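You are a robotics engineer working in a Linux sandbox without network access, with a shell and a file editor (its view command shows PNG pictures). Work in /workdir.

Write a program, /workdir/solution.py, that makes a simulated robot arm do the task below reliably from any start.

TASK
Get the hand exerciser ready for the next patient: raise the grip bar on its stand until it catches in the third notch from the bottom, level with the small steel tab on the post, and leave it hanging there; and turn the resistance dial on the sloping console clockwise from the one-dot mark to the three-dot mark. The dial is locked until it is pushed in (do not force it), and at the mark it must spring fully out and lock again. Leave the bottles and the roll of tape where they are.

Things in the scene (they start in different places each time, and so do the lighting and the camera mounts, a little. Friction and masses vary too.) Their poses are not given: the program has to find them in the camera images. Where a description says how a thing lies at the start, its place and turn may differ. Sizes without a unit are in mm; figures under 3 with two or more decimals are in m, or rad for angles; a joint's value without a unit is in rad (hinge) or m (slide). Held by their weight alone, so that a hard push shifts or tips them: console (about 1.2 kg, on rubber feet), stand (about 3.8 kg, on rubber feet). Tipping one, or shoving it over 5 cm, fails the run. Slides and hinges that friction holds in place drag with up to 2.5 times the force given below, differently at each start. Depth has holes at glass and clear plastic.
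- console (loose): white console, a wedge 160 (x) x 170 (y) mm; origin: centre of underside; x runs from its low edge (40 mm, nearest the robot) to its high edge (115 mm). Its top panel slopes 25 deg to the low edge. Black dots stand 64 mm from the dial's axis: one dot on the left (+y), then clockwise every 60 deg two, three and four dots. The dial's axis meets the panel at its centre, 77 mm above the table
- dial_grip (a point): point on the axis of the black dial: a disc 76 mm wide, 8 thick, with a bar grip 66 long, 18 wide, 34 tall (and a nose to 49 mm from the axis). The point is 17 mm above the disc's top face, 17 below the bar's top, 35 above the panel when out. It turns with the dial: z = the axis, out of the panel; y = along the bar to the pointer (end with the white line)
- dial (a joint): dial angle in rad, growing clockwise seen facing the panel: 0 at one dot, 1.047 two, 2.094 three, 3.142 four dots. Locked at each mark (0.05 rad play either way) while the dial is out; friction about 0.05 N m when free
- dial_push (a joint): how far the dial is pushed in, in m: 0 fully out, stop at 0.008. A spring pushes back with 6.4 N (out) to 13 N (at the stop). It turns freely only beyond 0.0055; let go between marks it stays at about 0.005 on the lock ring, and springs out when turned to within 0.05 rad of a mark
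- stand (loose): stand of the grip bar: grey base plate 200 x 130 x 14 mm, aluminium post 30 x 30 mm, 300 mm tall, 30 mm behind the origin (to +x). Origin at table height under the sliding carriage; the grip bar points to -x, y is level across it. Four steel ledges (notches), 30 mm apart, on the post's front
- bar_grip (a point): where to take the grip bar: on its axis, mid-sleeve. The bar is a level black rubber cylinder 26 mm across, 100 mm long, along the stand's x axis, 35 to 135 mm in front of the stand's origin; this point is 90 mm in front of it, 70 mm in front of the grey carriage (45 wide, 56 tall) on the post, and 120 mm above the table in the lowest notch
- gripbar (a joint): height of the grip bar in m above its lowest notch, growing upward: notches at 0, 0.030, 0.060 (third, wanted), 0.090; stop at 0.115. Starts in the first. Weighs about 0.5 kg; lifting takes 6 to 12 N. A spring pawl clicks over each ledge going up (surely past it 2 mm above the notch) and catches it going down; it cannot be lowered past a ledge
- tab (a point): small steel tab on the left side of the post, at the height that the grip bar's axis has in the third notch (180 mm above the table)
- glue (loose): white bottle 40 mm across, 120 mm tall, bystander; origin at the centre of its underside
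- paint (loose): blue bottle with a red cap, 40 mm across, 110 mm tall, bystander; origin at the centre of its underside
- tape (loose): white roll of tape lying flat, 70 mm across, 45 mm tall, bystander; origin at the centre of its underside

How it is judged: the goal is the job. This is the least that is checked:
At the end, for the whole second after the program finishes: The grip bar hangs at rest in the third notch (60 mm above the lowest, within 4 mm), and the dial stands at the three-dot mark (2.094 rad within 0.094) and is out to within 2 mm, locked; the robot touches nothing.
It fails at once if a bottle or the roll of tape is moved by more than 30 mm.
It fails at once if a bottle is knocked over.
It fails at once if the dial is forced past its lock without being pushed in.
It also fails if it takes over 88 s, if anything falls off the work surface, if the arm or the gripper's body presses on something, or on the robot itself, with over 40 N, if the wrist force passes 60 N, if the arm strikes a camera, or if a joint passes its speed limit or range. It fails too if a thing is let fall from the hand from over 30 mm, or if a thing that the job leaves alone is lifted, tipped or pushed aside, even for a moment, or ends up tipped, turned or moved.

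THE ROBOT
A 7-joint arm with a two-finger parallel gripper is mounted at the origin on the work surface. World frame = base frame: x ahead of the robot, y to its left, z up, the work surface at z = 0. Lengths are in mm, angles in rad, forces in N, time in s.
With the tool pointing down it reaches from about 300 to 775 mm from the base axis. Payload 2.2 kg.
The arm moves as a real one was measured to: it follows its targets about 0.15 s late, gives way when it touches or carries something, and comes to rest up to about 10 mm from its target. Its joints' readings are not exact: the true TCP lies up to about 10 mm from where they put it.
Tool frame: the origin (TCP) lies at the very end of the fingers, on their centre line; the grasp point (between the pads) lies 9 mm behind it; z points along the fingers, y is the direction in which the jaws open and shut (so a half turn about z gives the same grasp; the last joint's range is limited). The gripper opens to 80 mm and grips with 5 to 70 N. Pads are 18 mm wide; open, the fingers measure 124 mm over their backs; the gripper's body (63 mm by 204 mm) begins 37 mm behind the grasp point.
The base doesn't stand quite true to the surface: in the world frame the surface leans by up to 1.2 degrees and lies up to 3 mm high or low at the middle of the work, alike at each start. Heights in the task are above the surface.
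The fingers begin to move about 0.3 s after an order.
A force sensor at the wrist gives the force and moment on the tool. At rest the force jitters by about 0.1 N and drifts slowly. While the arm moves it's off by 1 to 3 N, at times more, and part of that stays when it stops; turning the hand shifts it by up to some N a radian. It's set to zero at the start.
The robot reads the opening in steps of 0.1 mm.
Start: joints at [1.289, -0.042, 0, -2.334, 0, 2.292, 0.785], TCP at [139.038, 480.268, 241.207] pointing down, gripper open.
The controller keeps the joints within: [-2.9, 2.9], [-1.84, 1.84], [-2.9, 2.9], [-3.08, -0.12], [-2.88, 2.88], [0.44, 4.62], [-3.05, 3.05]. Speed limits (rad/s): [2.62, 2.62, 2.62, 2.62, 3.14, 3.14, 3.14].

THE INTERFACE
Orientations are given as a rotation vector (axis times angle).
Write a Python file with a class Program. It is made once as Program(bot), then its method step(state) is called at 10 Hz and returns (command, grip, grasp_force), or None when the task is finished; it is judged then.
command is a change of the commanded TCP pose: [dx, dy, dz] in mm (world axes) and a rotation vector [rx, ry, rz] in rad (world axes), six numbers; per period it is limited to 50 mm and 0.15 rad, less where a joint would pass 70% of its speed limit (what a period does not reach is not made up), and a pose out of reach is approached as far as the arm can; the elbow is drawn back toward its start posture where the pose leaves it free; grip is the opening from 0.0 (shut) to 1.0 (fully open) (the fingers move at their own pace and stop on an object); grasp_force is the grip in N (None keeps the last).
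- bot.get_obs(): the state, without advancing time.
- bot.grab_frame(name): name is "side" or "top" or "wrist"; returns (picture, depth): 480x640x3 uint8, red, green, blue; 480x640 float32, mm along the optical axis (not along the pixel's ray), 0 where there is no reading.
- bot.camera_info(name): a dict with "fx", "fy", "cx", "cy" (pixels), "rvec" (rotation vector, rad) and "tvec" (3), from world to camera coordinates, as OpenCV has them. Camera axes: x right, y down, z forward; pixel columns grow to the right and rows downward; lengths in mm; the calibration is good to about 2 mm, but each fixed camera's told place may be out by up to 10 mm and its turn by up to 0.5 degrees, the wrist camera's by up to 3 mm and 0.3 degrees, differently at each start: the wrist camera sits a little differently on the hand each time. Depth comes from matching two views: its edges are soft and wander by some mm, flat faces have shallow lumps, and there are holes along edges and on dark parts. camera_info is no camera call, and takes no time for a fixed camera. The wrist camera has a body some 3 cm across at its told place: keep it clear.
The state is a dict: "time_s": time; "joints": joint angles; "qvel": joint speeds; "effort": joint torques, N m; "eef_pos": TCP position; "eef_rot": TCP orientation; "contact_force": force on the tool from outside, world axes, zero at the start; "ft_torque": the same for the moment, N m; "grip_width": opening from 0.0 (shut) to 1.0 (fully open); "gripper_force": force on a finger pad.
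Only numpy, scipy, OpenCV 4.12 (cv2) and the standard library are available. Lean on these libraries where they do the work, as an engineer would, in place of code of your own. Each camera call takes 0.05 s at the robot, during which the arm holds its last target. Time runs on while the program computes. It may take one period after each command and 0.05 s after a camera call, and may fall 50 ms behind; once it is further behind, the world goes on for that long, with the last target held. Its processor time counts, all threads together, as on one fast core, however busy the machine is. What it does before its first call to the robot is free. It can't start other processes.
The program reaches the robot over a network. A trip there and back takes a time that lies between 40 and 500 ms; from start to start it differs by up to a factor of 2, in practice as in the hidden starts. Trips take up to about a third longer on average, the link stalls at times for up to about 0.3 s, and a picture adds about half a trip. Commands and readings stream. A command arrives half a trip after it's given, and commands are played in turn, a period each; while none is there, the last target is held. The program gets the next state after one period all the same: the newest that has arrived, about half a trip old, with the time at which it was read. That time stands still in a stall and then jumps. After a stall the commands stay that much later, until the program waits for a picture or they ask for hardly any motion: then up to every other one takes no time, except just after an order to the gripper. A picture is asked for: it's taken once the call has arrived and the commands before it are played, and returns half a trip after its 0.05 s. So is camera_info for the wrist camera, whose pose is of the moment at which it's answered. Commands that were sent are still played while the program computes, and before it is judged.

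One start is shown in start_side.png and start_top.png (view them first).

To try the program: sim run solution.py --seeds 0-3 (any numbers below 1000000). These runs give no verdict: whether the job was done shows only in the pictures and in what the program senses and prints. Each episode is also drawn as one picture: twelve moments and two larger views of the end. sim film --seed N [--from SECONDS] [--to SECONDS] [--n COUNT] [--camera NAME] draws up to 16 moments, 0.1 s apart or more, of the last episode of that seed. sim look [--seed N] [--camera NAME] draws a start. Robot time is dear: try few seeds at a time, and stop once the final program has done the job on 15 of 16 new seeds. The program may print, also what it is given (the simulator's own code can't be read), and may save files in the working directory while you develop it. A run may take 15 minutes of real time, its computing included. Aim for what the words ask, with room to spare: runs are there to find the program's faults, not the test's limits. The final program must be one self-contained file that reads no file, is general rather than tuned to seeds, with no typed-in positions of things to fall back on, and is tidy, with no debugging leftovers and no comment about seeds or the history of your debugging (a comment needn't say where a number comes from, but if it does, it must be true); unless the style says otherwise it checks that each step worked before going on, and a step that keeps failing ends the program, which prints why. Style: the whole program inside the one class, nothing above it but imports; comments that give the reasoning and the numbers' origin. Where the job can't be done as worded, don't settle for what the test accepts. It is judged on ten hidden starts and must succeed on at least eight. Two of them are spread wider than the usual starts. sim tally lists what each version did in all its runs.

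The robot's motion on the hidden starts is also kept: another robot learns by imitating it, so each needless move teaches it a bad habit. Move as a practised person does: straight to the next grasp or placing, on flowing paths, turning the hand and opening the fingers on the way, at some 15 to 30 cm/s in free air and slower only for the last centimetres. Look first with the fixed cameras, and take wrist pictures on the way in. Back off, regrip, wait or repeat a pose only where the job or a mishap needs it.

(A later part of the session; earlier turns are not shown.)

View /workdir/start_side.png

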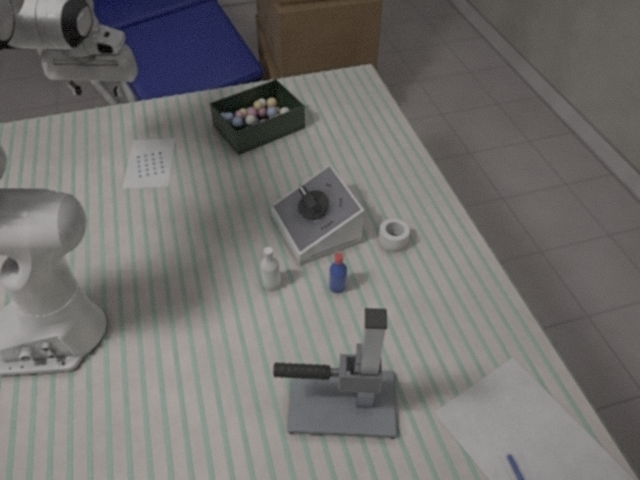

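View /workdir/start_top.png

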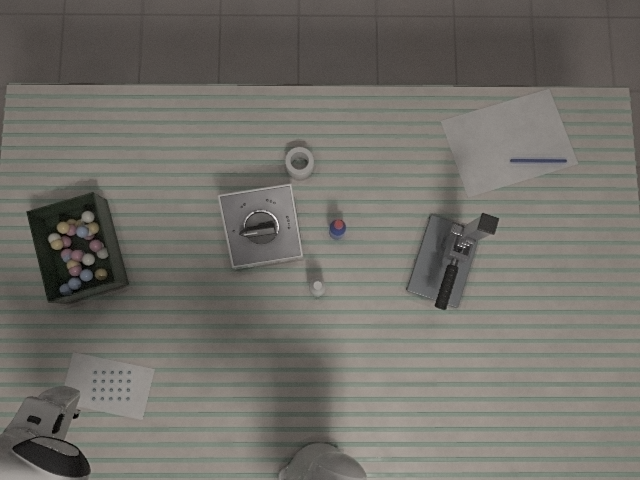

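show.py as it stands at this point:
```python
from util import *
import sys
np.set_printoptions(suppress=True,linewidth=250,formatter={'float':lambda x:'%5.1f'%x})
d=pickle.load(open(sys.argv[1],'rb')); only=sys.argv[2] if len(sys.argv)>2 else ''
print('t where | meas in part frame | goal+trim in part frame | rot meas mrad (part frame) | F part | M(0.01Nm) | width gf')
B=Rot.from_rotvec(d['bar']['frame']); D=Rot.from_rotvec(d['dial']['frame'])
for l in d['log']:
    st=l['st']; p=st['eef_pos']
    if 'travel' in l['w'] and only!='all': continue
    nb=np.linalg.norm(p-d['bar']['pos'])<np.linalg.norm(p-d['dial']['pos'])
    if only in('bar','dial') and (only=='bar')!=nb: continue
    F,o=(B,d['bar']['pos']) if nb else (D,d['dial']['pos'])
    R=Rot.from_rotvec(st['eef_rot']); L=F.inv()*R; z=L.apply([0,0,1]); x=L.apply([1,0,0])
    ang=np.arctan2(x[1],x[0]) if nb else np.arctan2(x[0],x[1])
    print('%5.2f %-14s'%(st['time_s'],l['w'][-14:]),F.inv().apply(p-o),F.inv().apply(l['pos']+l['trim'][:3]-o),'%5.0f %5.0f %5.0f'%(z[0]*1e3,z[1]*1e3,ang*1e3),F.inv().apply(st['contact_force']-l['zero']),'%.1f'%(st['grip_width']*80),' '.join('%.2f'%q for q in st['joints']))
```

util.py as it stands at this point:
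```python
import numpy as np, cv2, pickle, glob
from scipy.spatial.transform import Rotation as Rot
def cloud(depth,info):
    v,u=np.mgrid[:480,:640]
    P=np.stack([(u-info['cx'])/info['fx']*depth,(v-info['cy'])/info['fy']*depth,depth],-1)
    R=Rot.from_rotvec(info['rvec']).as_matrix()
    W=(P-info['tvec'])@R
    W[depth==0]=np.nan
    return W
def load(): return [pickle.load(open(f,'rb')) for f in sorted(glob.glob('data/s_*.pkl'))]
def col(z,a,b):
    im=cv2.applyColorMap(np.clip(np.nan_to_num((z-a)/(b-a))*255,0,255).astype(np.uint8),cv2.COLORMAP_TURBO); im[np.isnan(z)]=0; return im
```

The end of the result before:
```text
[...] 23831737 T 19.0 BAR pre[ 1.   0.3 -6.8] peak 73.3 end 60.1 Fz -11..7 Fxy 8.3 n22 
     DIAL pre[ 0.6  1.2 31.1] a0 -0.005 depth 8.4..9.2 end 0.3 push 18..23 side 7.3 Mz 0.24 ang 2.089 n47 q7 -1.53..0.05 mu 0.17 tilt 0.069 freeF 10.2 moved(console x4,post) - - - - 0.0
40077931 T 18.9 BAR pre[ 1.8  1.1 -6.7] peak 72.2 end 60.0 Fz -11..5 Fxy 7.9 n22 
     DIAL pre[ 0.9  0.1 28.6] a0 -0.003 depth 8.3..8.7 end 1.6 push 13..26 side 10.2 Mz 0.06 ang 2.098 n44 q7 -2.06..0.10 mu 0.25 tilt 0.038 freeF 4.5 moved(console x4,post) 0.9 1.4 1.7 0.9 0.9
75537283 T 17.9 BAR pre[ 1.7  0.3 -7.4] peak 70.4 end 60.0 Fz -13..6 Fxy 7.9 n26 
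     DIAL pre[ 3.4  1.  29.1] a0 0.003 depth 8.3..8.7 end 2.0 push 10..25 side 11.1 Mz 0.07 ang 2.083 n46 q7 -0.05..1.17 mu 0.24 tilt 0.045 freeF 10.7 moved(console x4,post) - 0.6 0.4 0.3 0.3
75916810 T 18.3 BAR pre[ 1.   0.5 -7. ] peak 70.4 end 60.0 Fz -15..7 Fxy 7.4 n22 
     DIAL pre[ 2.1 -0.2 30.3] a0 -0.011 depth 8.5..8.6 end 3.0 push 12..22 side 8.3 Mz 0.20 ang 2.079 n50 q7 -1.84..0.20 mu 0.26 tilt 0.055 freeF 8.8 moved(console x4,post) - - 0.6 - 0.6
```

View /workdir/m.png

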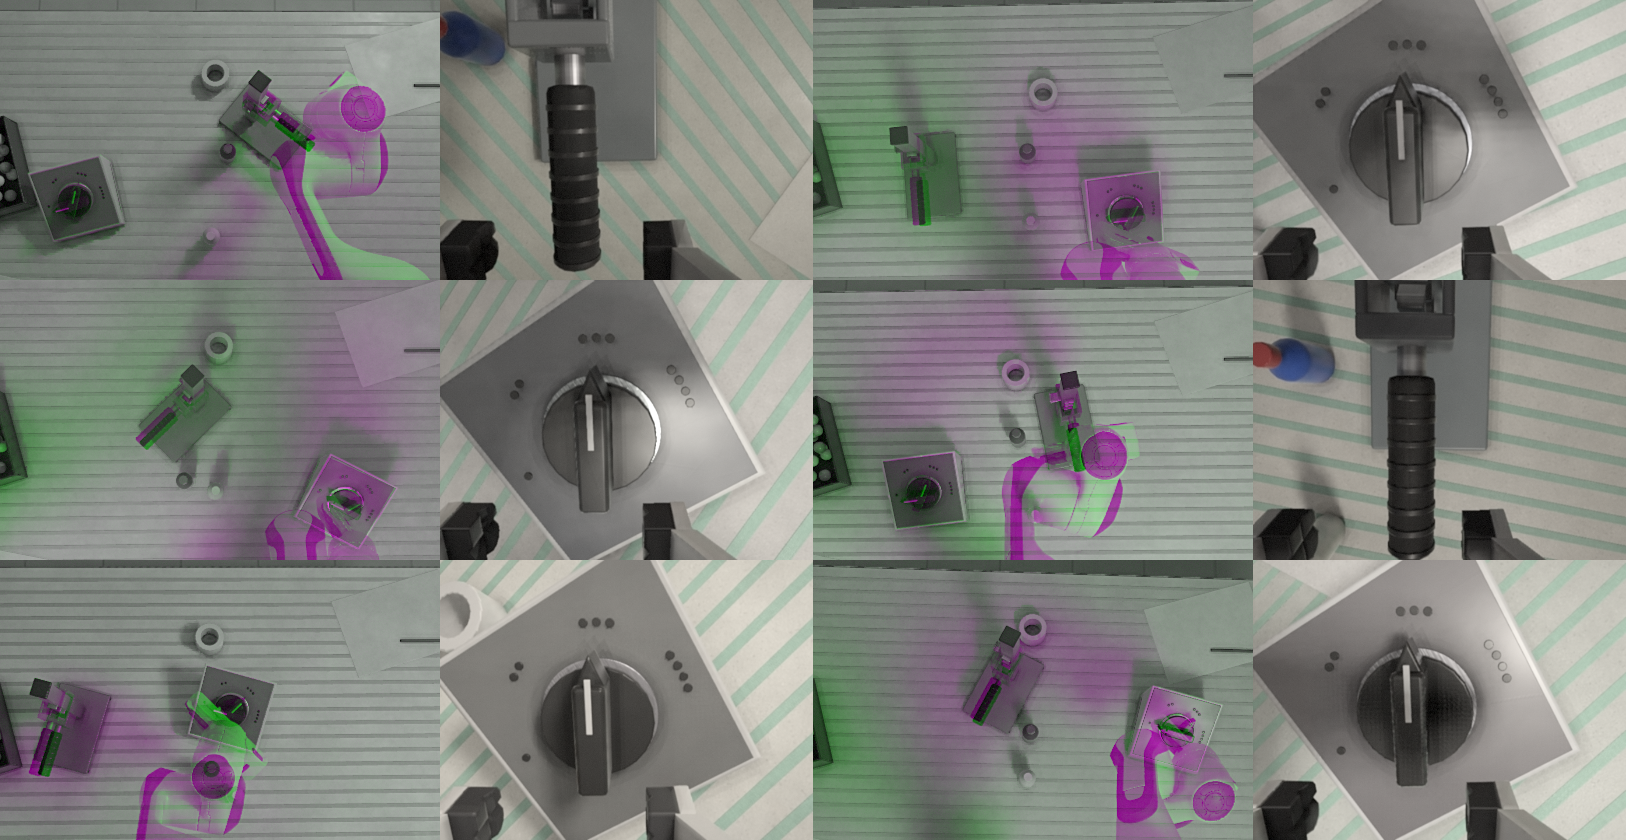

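```bash
cd /workdir; python3 show.py data/r_1799220940545334147.pkl dial | cut -c1-170; python3 - <<'E'
from util import *
I=[]
for f in sorted(glob.glob('data/r_*')):
    d=pickle.load(open(f,'rb'))
    for p in d['pics']:
        if p[0]=='pic' and p[1]=='wrist' and np.linalg.norm(p[4]['eef_pos']-d['dial']['pos'])<170:
            i=cv2.resize(p[2][0][...,::-1],(400,300),interpolation=cv2.INTER_AREA); cv2.putText(i,f[-12:-4],(5,20),0,.6,(0,0,255),2); I.append(i); break
while len(I)%5: I.append(I[0]*0)
cv2.imwrite('m2.png',np.vstack([np.hstack(I[k:k+5]) for k in range(0,len(I),5)]))
E
```

View /workdir/m2.png

```text
t where | meas in part frame | goal+trim in part frame | rot meas mrad (part frame) | F part | M(0.01Nm) | width gf
 9.18 grasp:270      [  0.1  16.0 107.0] [  3.3   4.7  94.5]   -11    44    30 [ -0.5  -0.5   0.4] 51.9 0.53 -0.45 -1.29 -2.85 -0.42 2.98 -1.27
 9.47 grasp:270      [  1.6  14.2 102.0] [  2.4  -1.1  82.7]   -15    39    16 [ -0.3  -0.2   0.5] 51.9 0.56 -0.42 -1.31 -2.85 -0.38 3.00 -1.31
 9.56 grasp:270      [  1.4  13.6 101.8] [  1.9  -4.3  72.5]   -15    37    16 [ -0.1   0.1   0.9] 51.9 0.57 -0.42 -1.31 -2.85 -0.37 3.00 -1.32
 9.67 grasp:270      [  0.5  11.8  99.1] [  1.8  -5.2  62.8]    -8    36    17 [ -0.1   0.2   0.6] 51.9 0.59 -0.41 -1.34 -2.85 -0.35 3.02 -1.34
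 9.76 grasp:270      [ -1.9   9.3  91.8] [  2.0  -5.1  53.2]     1    35    18 [ -1.1   0.6   0.4] 51.9 0.67 -0.40 -1.41 -2.84 -0.32 3.06 -1.37
 9.87 grasp:270      [ -4.2   6.9  79.8] [  2.2  -5.2  44.5]     6    32    16 [ -1.8   0.4   0.5] 51.9 0.80 -0.38 -1.53 -2.84 -0.28 3.11 -1.42
 9.96 grasp:270      [ -3.9   5.8  69.5] [  2.3  -5.4  37.0]     6    29    13 [ -0.9   0.1   0.6] 51.9 0.92 -0.36 -1.64 -2.82 -0.24 3.15 -1.45
10.07 grasp:270      [ -2.3   5.1  58.3] [  2.4  -5.6  31.6]     5    25    10 [  0.5   0.8   0.3] 51.9 1.07 -0.35 -1.76 -2.81 -0.20 3.18 -1.47
10.16 grasp:270      [ -1.2   4.5  49.5] [  2.4  -5.7  28.3]     4    21     7 [  0.3  -0.6   0.5] 51.9 1.18 -0.35 -1.86 -2.79 -0.16 3.21 -1.50
10.26 grasp:270      [ -0.7   3.5  41.3] [  2.5  -5.9  27.0]     1    15     4 [ -0.3  -0.7   0.5] 51.9 1.29 -0.35 -1.95 -2.78 -0.12 3.23 -1.52
10.37 grasp:270      [ -0.4   2.3  34.5] [  2.5  -6.0  26.9]    -2     7     1 [ -0.1  -0.6  -0.1] 51.9 1.38 -0.35 -2.02 -2.77 -0.09 3.26 -1.55
10.47 grasp:293      [  0.2   1.5  30.3] [  2.5  -6.1  26.9]    -4     0    -2 [  0.0   0.0   0.0] 51.9 1.44 -0.35 -2.07 -2.76 -0.06 3.27 -1.57
10.56 grasp:293      [  0.7   0.9  28.2] [  2.4  -6.2  26.9]    -6    -4    -4 [  0.0   0.0   0.0] 51.9 1.47 -0.35 -2.09 -2.76 -0.03 3.28 -1.59
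10.66 grasp:293      [  0.9   0.2  27.3] [  2.3  -6.2  26.9]    -6    -7    -5 [  0.0   0.0   0.0] 51.9 1.48 -0.35 -2.10 -2.75 -0.01 3.28 -1.60
10.77 grasp:293      [  0.4  -0.8  27.2] [  2.2  -6.1  26.9]    -7    -9    -6 [  0.0   0.0   0.0] 51.9 1.49 -0.35 -2.10 -2.75 0.01 3.28 -1.62
10.87 grasp:293      [ -0.6  -1.9  27.2] [  2.3  -5.9  26.9]    -8   -11    -6 [  0.0   0.0   0.0] 51.3 1.49 -0.35 -2.10 -2.75 0.03 3.28 -1.64
10.96 grasp:293      [ -1.6  -2.8  27.1] [  2.3  -5.9  26.9]    -9   -12    -6 [  0.2   0.3  -0.3] 44.4 1.49 -0.35 -2.10 -2.75 0.04 3.28 -1.65
11.06 grasp:293      [ -2.0  -3.1  27.1] [  2.3  -5.9  26.9]   -10   -13    -6 [  0.4  -0.0  -0.0] 34.8 1.49 -0.35 -2.10 -2.75 0.06 3.28 -1.67
11.16 grasp:293      [ -1.7  -2.8  27.2] [  2.3  -5.9  26.9]   -10   -13    -7 [  0.5   0.0  -0.2] 24.9 1.49 -0.35 -2.09 -2.75 0.08 3.28 -1.68
11.26 :187>slide:327 [ -0.7  -2.5  27.3] [  2.0  -5.8  26.1]    -8   -14    -7 [ -1.6  -0.1  -5.1] 17.6 1.49 -0.35 -2.09 -2.75 0.09 3.28 -1.69
11.36 :187>slide:327 [ -0.8  -2.5  27.3] [  0.2  -5.2  21.5]    -9   -14    -8 [  1.5  -0.6  -5.7] 17.6 1.49 -0.35 -2.08 -2.75 0.11 3.28 -1.70
11.46 :187>slide:327 [ -0.9  -2.5  27.3] [ -1.7  -4.6  15.9]    -9   -14    -8 [  1.3  -0.7  -5.2] 17.6 1.49 -0.35 -2.08 -2.75 0.12 3.28 -1.71
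11.56 :187>slide:327 [ -1.0  -2.6  27.2] [ -3.5  -4.0  10.5]    -9   -14    -8 [  1.3   0.5   1.9] 17.6 1.49 -0.35 -2.08 -2.75 0.14 3.28 -1.72
11.66 :187>slide:327 [ -1.0  -2.6  26.9] [ -5.2  -3.4   6.2]    -9   -17    -9 [  1.2   0.6   5.7] 17.6 1.50 -0.35 -2.08 -2.75 0.15 3.29 -1.74
11.77 :187>slide:327 [ -1.0  -2.5  25.5] [ -6.5  -3.0   3.1]    -9   -24   -10 [  2.0   0.2   7.3] 17.6 1.52 -0.35 -2.10 -2.75 0.17 3.30 -1.75
11.86 :187>slide:327 [ -1.1  -2.5  23.0] [ -7.2  -2.8   1.2]    -8   -29   -12 [  4.0   0.0   8.6] 17.6 1.55 -0.36 -2.12 -2.75 0.19 3.31 -1.76
11.96 :187>slide:327 [ -1.1  -2.5  19.8] [ -7.5  -2.7   0.5]    -7   -33   -13 [  4.6  -0.6  10.5] 17.6 1.58 -0.37 -2.14 -2.74 0.21 3.33 -1.78
12.06 :187>slide:327 [ -1.0  -2.6  18.8] [ -7.5  -2.7   0.4]    -3   -43   -16 [  2.3   4.3  31.1] 17.6 1.60 -0.37 -2.16 -2.74 0.23 3.35 -1.79
12.17 n:190>turn:224 [ -0.9  -2.8  18.7] [ -8.2  -2.1   1.7]    -2   -49   -19 [  2.7   6.1  34.5] 17.6 1.61 -0.37 -2.16 -2.75 0.24 3.36 -1.81
12.27 n:190>turn:224 [ -0.9  -2.9  18.7] [ -8.9  -1.4   3.5]    -2   -53   -21 [  4.0   6.0  34.8] 17.6 1.62 -0.37 -2.16 -2.75 0.26 3.36 -1.82
12.36 n:190>turn:224 [ -1.0  -3.0  18.7] [ -9.6  -0.5   5.3]    -2   -56   -22 [  5.0   7.1  37.3] 17.6 1.62 -0.37 -2.16 -2.75 0.27 3.37 -1.83
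12.46 n:190>turn:224 [ -1.1  -3.0  18.7] [-10.3   0.4   7.1]    -2   -58   -21 [  6.7   5.2  30.6] 17.6 1.62 -0.37 -2.16 -2.75 0.28 3.37 -1.84
12.56 n:190>turn:224 [ -1.2  -3.0  18.8] [-10.8   1.1   8.4]    -3   -59    -7 [  8.1   2.3  22.8] 17.6 1.62 -0.37 -2.15 -2.74 0.30 3.37 -1.84
12.66 n:190>turn:224 [ -1.5  -3.0  18.8] [-11.0   1.5   8.6]    -5   -60    27 [  7.6   0.8  20.9] 17.6 1.62 -0.37 -2.14 -2.74 0.34 3.37 -1.84
12.77 n:190>turn:224 [ -2.0  -3.1  18.9] [-11.2   1.7   8.6]    -6   -60   101 [  8.9  -0.8  16.9] 17.6 1.62 -0.38 -2.13 -2.74 0.40 3.37 -1.81
12.86 n:190>turn:224 [ -2.6  -3.1  18.9] [-11.3   1.9   8.6]    -6   -58   184 [  8.3  -1.6  15.4] 17.6 1.61 -0.38 -2.11 -2.73 0.45 3.37 -1.77
12.96 n:190>turn:224 [ -3.3  -3.1  18.9] [-11.4   2.1   8.5]    -5   -56   283 [  8.5  -2.0  14.3] 17.6 1.60 -0.39 -2.09 -2.73 0.50 3.37 -1.72
13.06 n:190>turn:224 [ -4.0  -2.9  18.9] [-11.4   2.2   8.4]    -5   -54   385 [  7.6  -2.8  15.0] 17.6 1.59 -0.40 -2.07 -2.73 0.55 3.37 -1.66
13.16 n:190>turn:224 [ -4.7  -2.8  18.8] [-11.4   2.3   8.2]    -6   -52   488 [  8.6  -2.6  14.7] 17.6 1.59 -0.40 -2.06 -2.72 0.59 3.37 -1.60
13.27 n:190>turn:224 [ -5.4  -2.5  18.8] [-11.4   2.4   8.0]    -7   -51   600 [  7.6  -2.7  15.1] 17.6 1.58 -0.41 -2.05 -2.72 0.64 3.37 -1.53
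13.37 n:190>turn:224 [ -5.9  -2.2  18.8] [-11.4   2.5   7.9]    -7   -49   704 [  6.2  -2.1  15.4] 17.6 1.58 -0.41 -2.04 -2.71 0.68 3.37 -1.47
13.46 n:190>turn:224 [ -6.4  -1.9  18.8] [-11.4   2.7   7.8]    -8   -48   800 [  6.3  -2.6  16.3] 17.6 1.58 -0.42 -2.03 -2.71 0.72 3.37 -1.41
13.56 n:190>turn:224 [ -6.8  -1.6  18.7] [-11.4   2.9   7.8]    -8   -48   904 [  6.1  -1.4  17.5] 17.7 1.57 -0.42 -2.02 -2.70 0.76 3.37 -1.34
13.66 n:190>turn:224 [ -7.2  -1.1  18.7] [-11.4   3.2   7.8]    -8   -48  1008 [  6.1  -0.7  18.5] 17.7 1.57 -0.43 -2.01 -2.70 0.79 3.38 -1.27
13.76 n:190>turn:224 [ -7.6  -0.6  18.7] [-11.4   3.5   7.8]    -8   -48  1112 [  5.5  -1.1  18.6] 17.7 1.57 -0.43 -2.00 -2.69 0.83 3.38 -1.19
13.86 n:190>turn:224 [ -7.9  -0.1  18.7] [-11.3   3.7   7.8]    -8   -47  1216 [  4.8  -1.2  18.9] 17.7 1.57 -0.44 -1.99 -2.69 0.86 3.38 -1.12
13.96 n:190>turn:224 [ -8.1   0.5  18.7] [-11.4   3.9   7.8]    -7   -46  1320 [  4.7  -1.0  18.4] 17.7 1.56 -0.45 -1.99 -2.68 0.89 3.39 -1.04
14.06 n:190>turn:224 [ -8.2   1.0  18.6] [-11.4   4.1   7.8]    -7   -46  1424 [  4.0  -1.2  18.8] 17.7 1.56 -0.45 -1.98 -2.68 0.92 3.39 -0.97
14.16 n:190>turn:224 [ -8.4   1.5  18.6] [-11.4   4.2   7.8]    -6   -46  1528 [  4.1  -1.7  18.0] 17.7 1.56 -0.46 -1.97 -2.68 0.94 3.40 -0.89
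14.26 n:190>turn:224 [ -8.4   2.1  18.5] [-11.5   4.3   7.8]    -6   -46  1633 [  3.3  -0.1  19.2] 17.7 1.56 -0.47 -1.96 -2.67 0.97 3.40 -0.81
14.36 n:190>turn:224 [ -8.3   2.6  18.5] [-11.9   4.3   7.8]    -5   -46  1737 [  3.7   1.0  21.3] 17.7 1.55 -0.47 -1.96 -2.67 0.99 3.40 -0.73
14.46 n:190>turn:224 [ -8.3   3.1  18.5] [-12.3   4.4   7.8]    -5   -46  1838 [  2.5   0.6  20.1] 17.7 1.55 -0.48 -1.95 -2.66 1.01 3.41 -0.65
14.56 n:190>turn:234 [ -8.1   3.5  18.4] [-12.8   4.5   7.8]    -4   -46  1924 [  2.8   1.3  20.7] 17.7 1.55 -0.49 -1.95 -2.66 1.02 3.42 -0.57
14.66 n:190>turn:234 [ -7.9   3.7  18.4] [-13.4   4.6   7.9]    -3   -46  1983 [  2.7   3.8  25.1] 17.7 1.55 -0.49 -1.94 -2.66 1.03 3.42 -0.52
14.76 n:190>turn:234 [ -7.9   3.9  18.4] [-13.9   5.0   8.3]    -3   -46  2019 [  3.4   3.6  23.8] 17.7 1.55 -0.49 -1.94 -2.66 1.03 3.42 -0.48
14.86 n:190>turn:234 [ -7.8   4.0  18.3] [-14.4   5.4   8.7]    -3   -46  2039 [  2.7   2.1  21.8] 17.7 1.55 -0.49 -1.94 -2.66 1.02 3.42 -0.46
14.97 n:190>turn:234 [ -7.7   4.1  18.3] [-14.9   5.6   9.0]    -1   -45  2049 [  3.1   2.3  22.5] 17.7 1.54 -0.49 -1.94 -2.67 1.01 3.42 -0.43
15.06 n:190>turn:234 [ -7.7   4.2  18.3] [-15.4   5.8   9.2]     1   -45  2053 [  3.1   1.5  20.4] 17.7 1.54 -0.49 -1.94 -2.67 0.99 3.42 -0.41
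15.16 n:190>turn:234 [ -7.6   4.2  18.3] [-15.8   6.0   9.3]     3   -44  2056 [  3.6   1.6  21.0] 17.7 1.54 -0.49 -1.94 -2.68 0.96 3.42 -0.39
15.26 n:190>turn:234 [ -7.5   4.3  18.3] [-16.2   6.1   9.3]     5   -44  2062 [  3.9   1.5  21.3] 17.7 1.53 -0.49 -1.94 -2.68 0.94 3.42 -0.37
15.37 :198>slide:327 [ -7.5   4.4  18.3] [-16.4   6.2   9.9]     6   -43  2070 [  3.9   1.4  22.5] 17.7 1.53 -0.49 -1.95 -2.69 0.92 3.42 -0.34
15.46 :198>slide:327 [ -7.4   4.4  18.2] [-15.4   6.1  13.3]     8   -43  2077 [  4.5   1.4  23.1] 17.7 1.53 -0.49 -1.95 -2.69 0.91 3.42 -0.32
15.56 :198>slide:327 [ -7.3   4.5  18.2] [-14.1   5.9  17.3]     9   -44  2084 [  4.6   1.6  23.2] 17.7 1.53 -0.49 -1.95 -2.69 0.89 3.42 -0.30
15.66 :198>slide:327 [ -7.3   4.6  18.2] [-12.8   5.6  21.3]    10   -44  2089 [  4.0   1.1  22.5] 17.7 1.52 -0.49 -1.95 -2.70 0.88 3.42 -0.28
15.77 :198>slide:327 [ -7.2   4.5  18.3] [-11.8   5.4  24.7]    12   -43  2093 [  4.1   0.4  13.4] 17.7 1.52 -0.49 -1.95 -2.70 0.86 3.42 -0.26
15.86 :198>slide:327 [ -7.1   4.5  18.5] [-10.7   5.2  27.2]    14   -43  2096 [  4.5   1.5  11.2] 17.6 1.52 -0.49 -1.95 -2.70 0.85 3.42 -0.25
15.96 :198>slide:327 [ -6.9   4.5  19.6] [-10.0   5.1  28.7]    15   -44  2098 [  3.2   0.8  10.1] 17.6 1.51 -0.48 -1.94 -2.71 0.83 3.42 -0.23
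16.06 :198>slide:327 [ -6.8   4.5  21.8] [ -9.8   5.0  29.2]    16   -44  2100 [  2.2   1.3   8.2] 17.6 1.50 -0.47 -1.93 -2.71 0.82 3.41 -0.22
16.16 :198>slide:327 [ -6.8   4.5  24.3] [ -9.7   5.1  29.3]    16   -42  2102 [  1.2   1.4   6.4] 17.6 1.48 -0.46 -1.92 -2.72 0.81 3.40 -0.20
16.26 release:308    [ -6.7   4.5  26.3] [ -9.7   5.1  29.3]    15   -40  2102 [  1.4   1.3   5.2] 17.6 1.47 -0.45 -1.91 -2.73 0.79 3.39 -0.18
16.36 release:308    [ -7.2   5.0  26.9] [ -9.7   5.1  29.3]    14   -36  2105 [  0.7  -1.2  -4.0] 17.6 1.47 -0.44 -1.91 -2.73 0.78 3.38 -0.16
16.47 back_off:315   [ -7.4   5.2  27.0] [ -9.7   5.1  29.8]    15   -34  2107 [  0.7  -1.6  -4.1] 17.6 1.46 -0.44 -1.91 -2.73 0.76 3.38 -0.15
16.56 back_off:315   [ -7.4   5.3  27.0] [ -9.7   5.1  33.7]    15   -33  2107 [  0.3  -1.6  -4.1] 17.6 1.46 -0.44 -1.91 -2.73 0.75 3.38 -0.14
16.66 back_off:315   [ -7.4   5.3  27.2] [ -9.7   5.1  42.3]    17   -33  2108 [  2.1  -1.4  -4.7] 17.8 1.45 -0.44 -1.91 -2.74 0.73 3.38 -0.13
16.76 back_off:315   [ -7.4   5.7  27.3] [ -9.7   5.1  54.2]    17   -32  2108 [ -0.3   0.6  -0.0] 24.5 1.45 -0.44 -1.91 -2.74 0.72 3.38 -0.11
16.87 back_off:315   [ -7.4   5.4  29.0] [ -9.7   5.1  64.7]    18   -34  2109 [ -0.7   0.4  -1.3] 34.9 1.44 -0.43 -1.90 -2.75 0.70 3.37 -0.10
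16.97 back_off:315   [ -5.0   4.8  34.5] [ -9.7   5.1  73.4]    25   -35  2111 [ -1.0   0.6  -0.8] 44.8 1.40 -0.42 -1.86 -2.75 0.69 3.36 -0.09
17.07 back_off:315   [ -0.8   3.6  44.9] [ -9.7   5.1  80.8]    36   -36  2112 [  0.2   1.1  -0.1] 51.0 1.31 -0.39 -1.78 -2.77 0.69 3.33 -0.07
17.16 back_off:315   [  1.5   2.3  56.4] [ -9.7   5.1  87.2]    43   -37  2112 [ -1.2   0.1   0.4] 51.8 1.19 -0.36 -1.67 -2.78 0.68 3.30 -0.06
17.27 back_off:315   [  1.1   2.0  68.6] [ -9.7   5.1  92.9]    43   -37  2111 [ -1.8   0.5  -0.4] 51.9 1.05 -0.33 -1.53 -2.80 0.67 3.26 -0.04
17.37 back_off:315   [ -0.9   2.9  77.4] [ -9.7   5.1  97.8]    39   -36  2110 [ -1.0   0.1   0.2] 51.9 0.91 -0.31 -1.41 -2.82 0.67 3.22 -0.03
17.47 back_off:315   [ -2.7   3.9  84.4] [ -9.7   5.1 101.3]    35   -36  2108 [ -1.2   1.3   1.0] 51.9 0.79 -0.30 -1.29 -2.83 0.66 3.20 -0.01
17.56 back_off:315   [ -3.8   4.6  90.0] [ -9.7   5.1 103.4]    31   -35  2107 [ -0.6   0.0  -0.8] 51.9 0.69 -0.29 -1.20 -2.85 0.64 3.17 0.01
17.66 back_off:315   [ -4.8   4.9  95.2] [ -9.7   5.1 104.2]    28   -35  2106 [ -0.1   0.2  -0.3] 51.9 0.59 -0.29 -1.10 -2.86 0.62 3.15 0.02
17.76 back_off:315   [ -6.0   4.9  99.4] [ -9.7   5.1 104.3]    25   -36  2105 [ -0.8   0.6   0.0] 51.9 0.51 -0.29 -1.03 -2.86 0.60 3.14 0.04
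17.86                [ -7.3   4.8 102.2] [ -9.7   5.1 104.3]    21   -36  2105 [ -0.0   0.8   0.4] 51.9 0.45 -0.29 -0.98 -2.87 0.59 3.12 0.06
```

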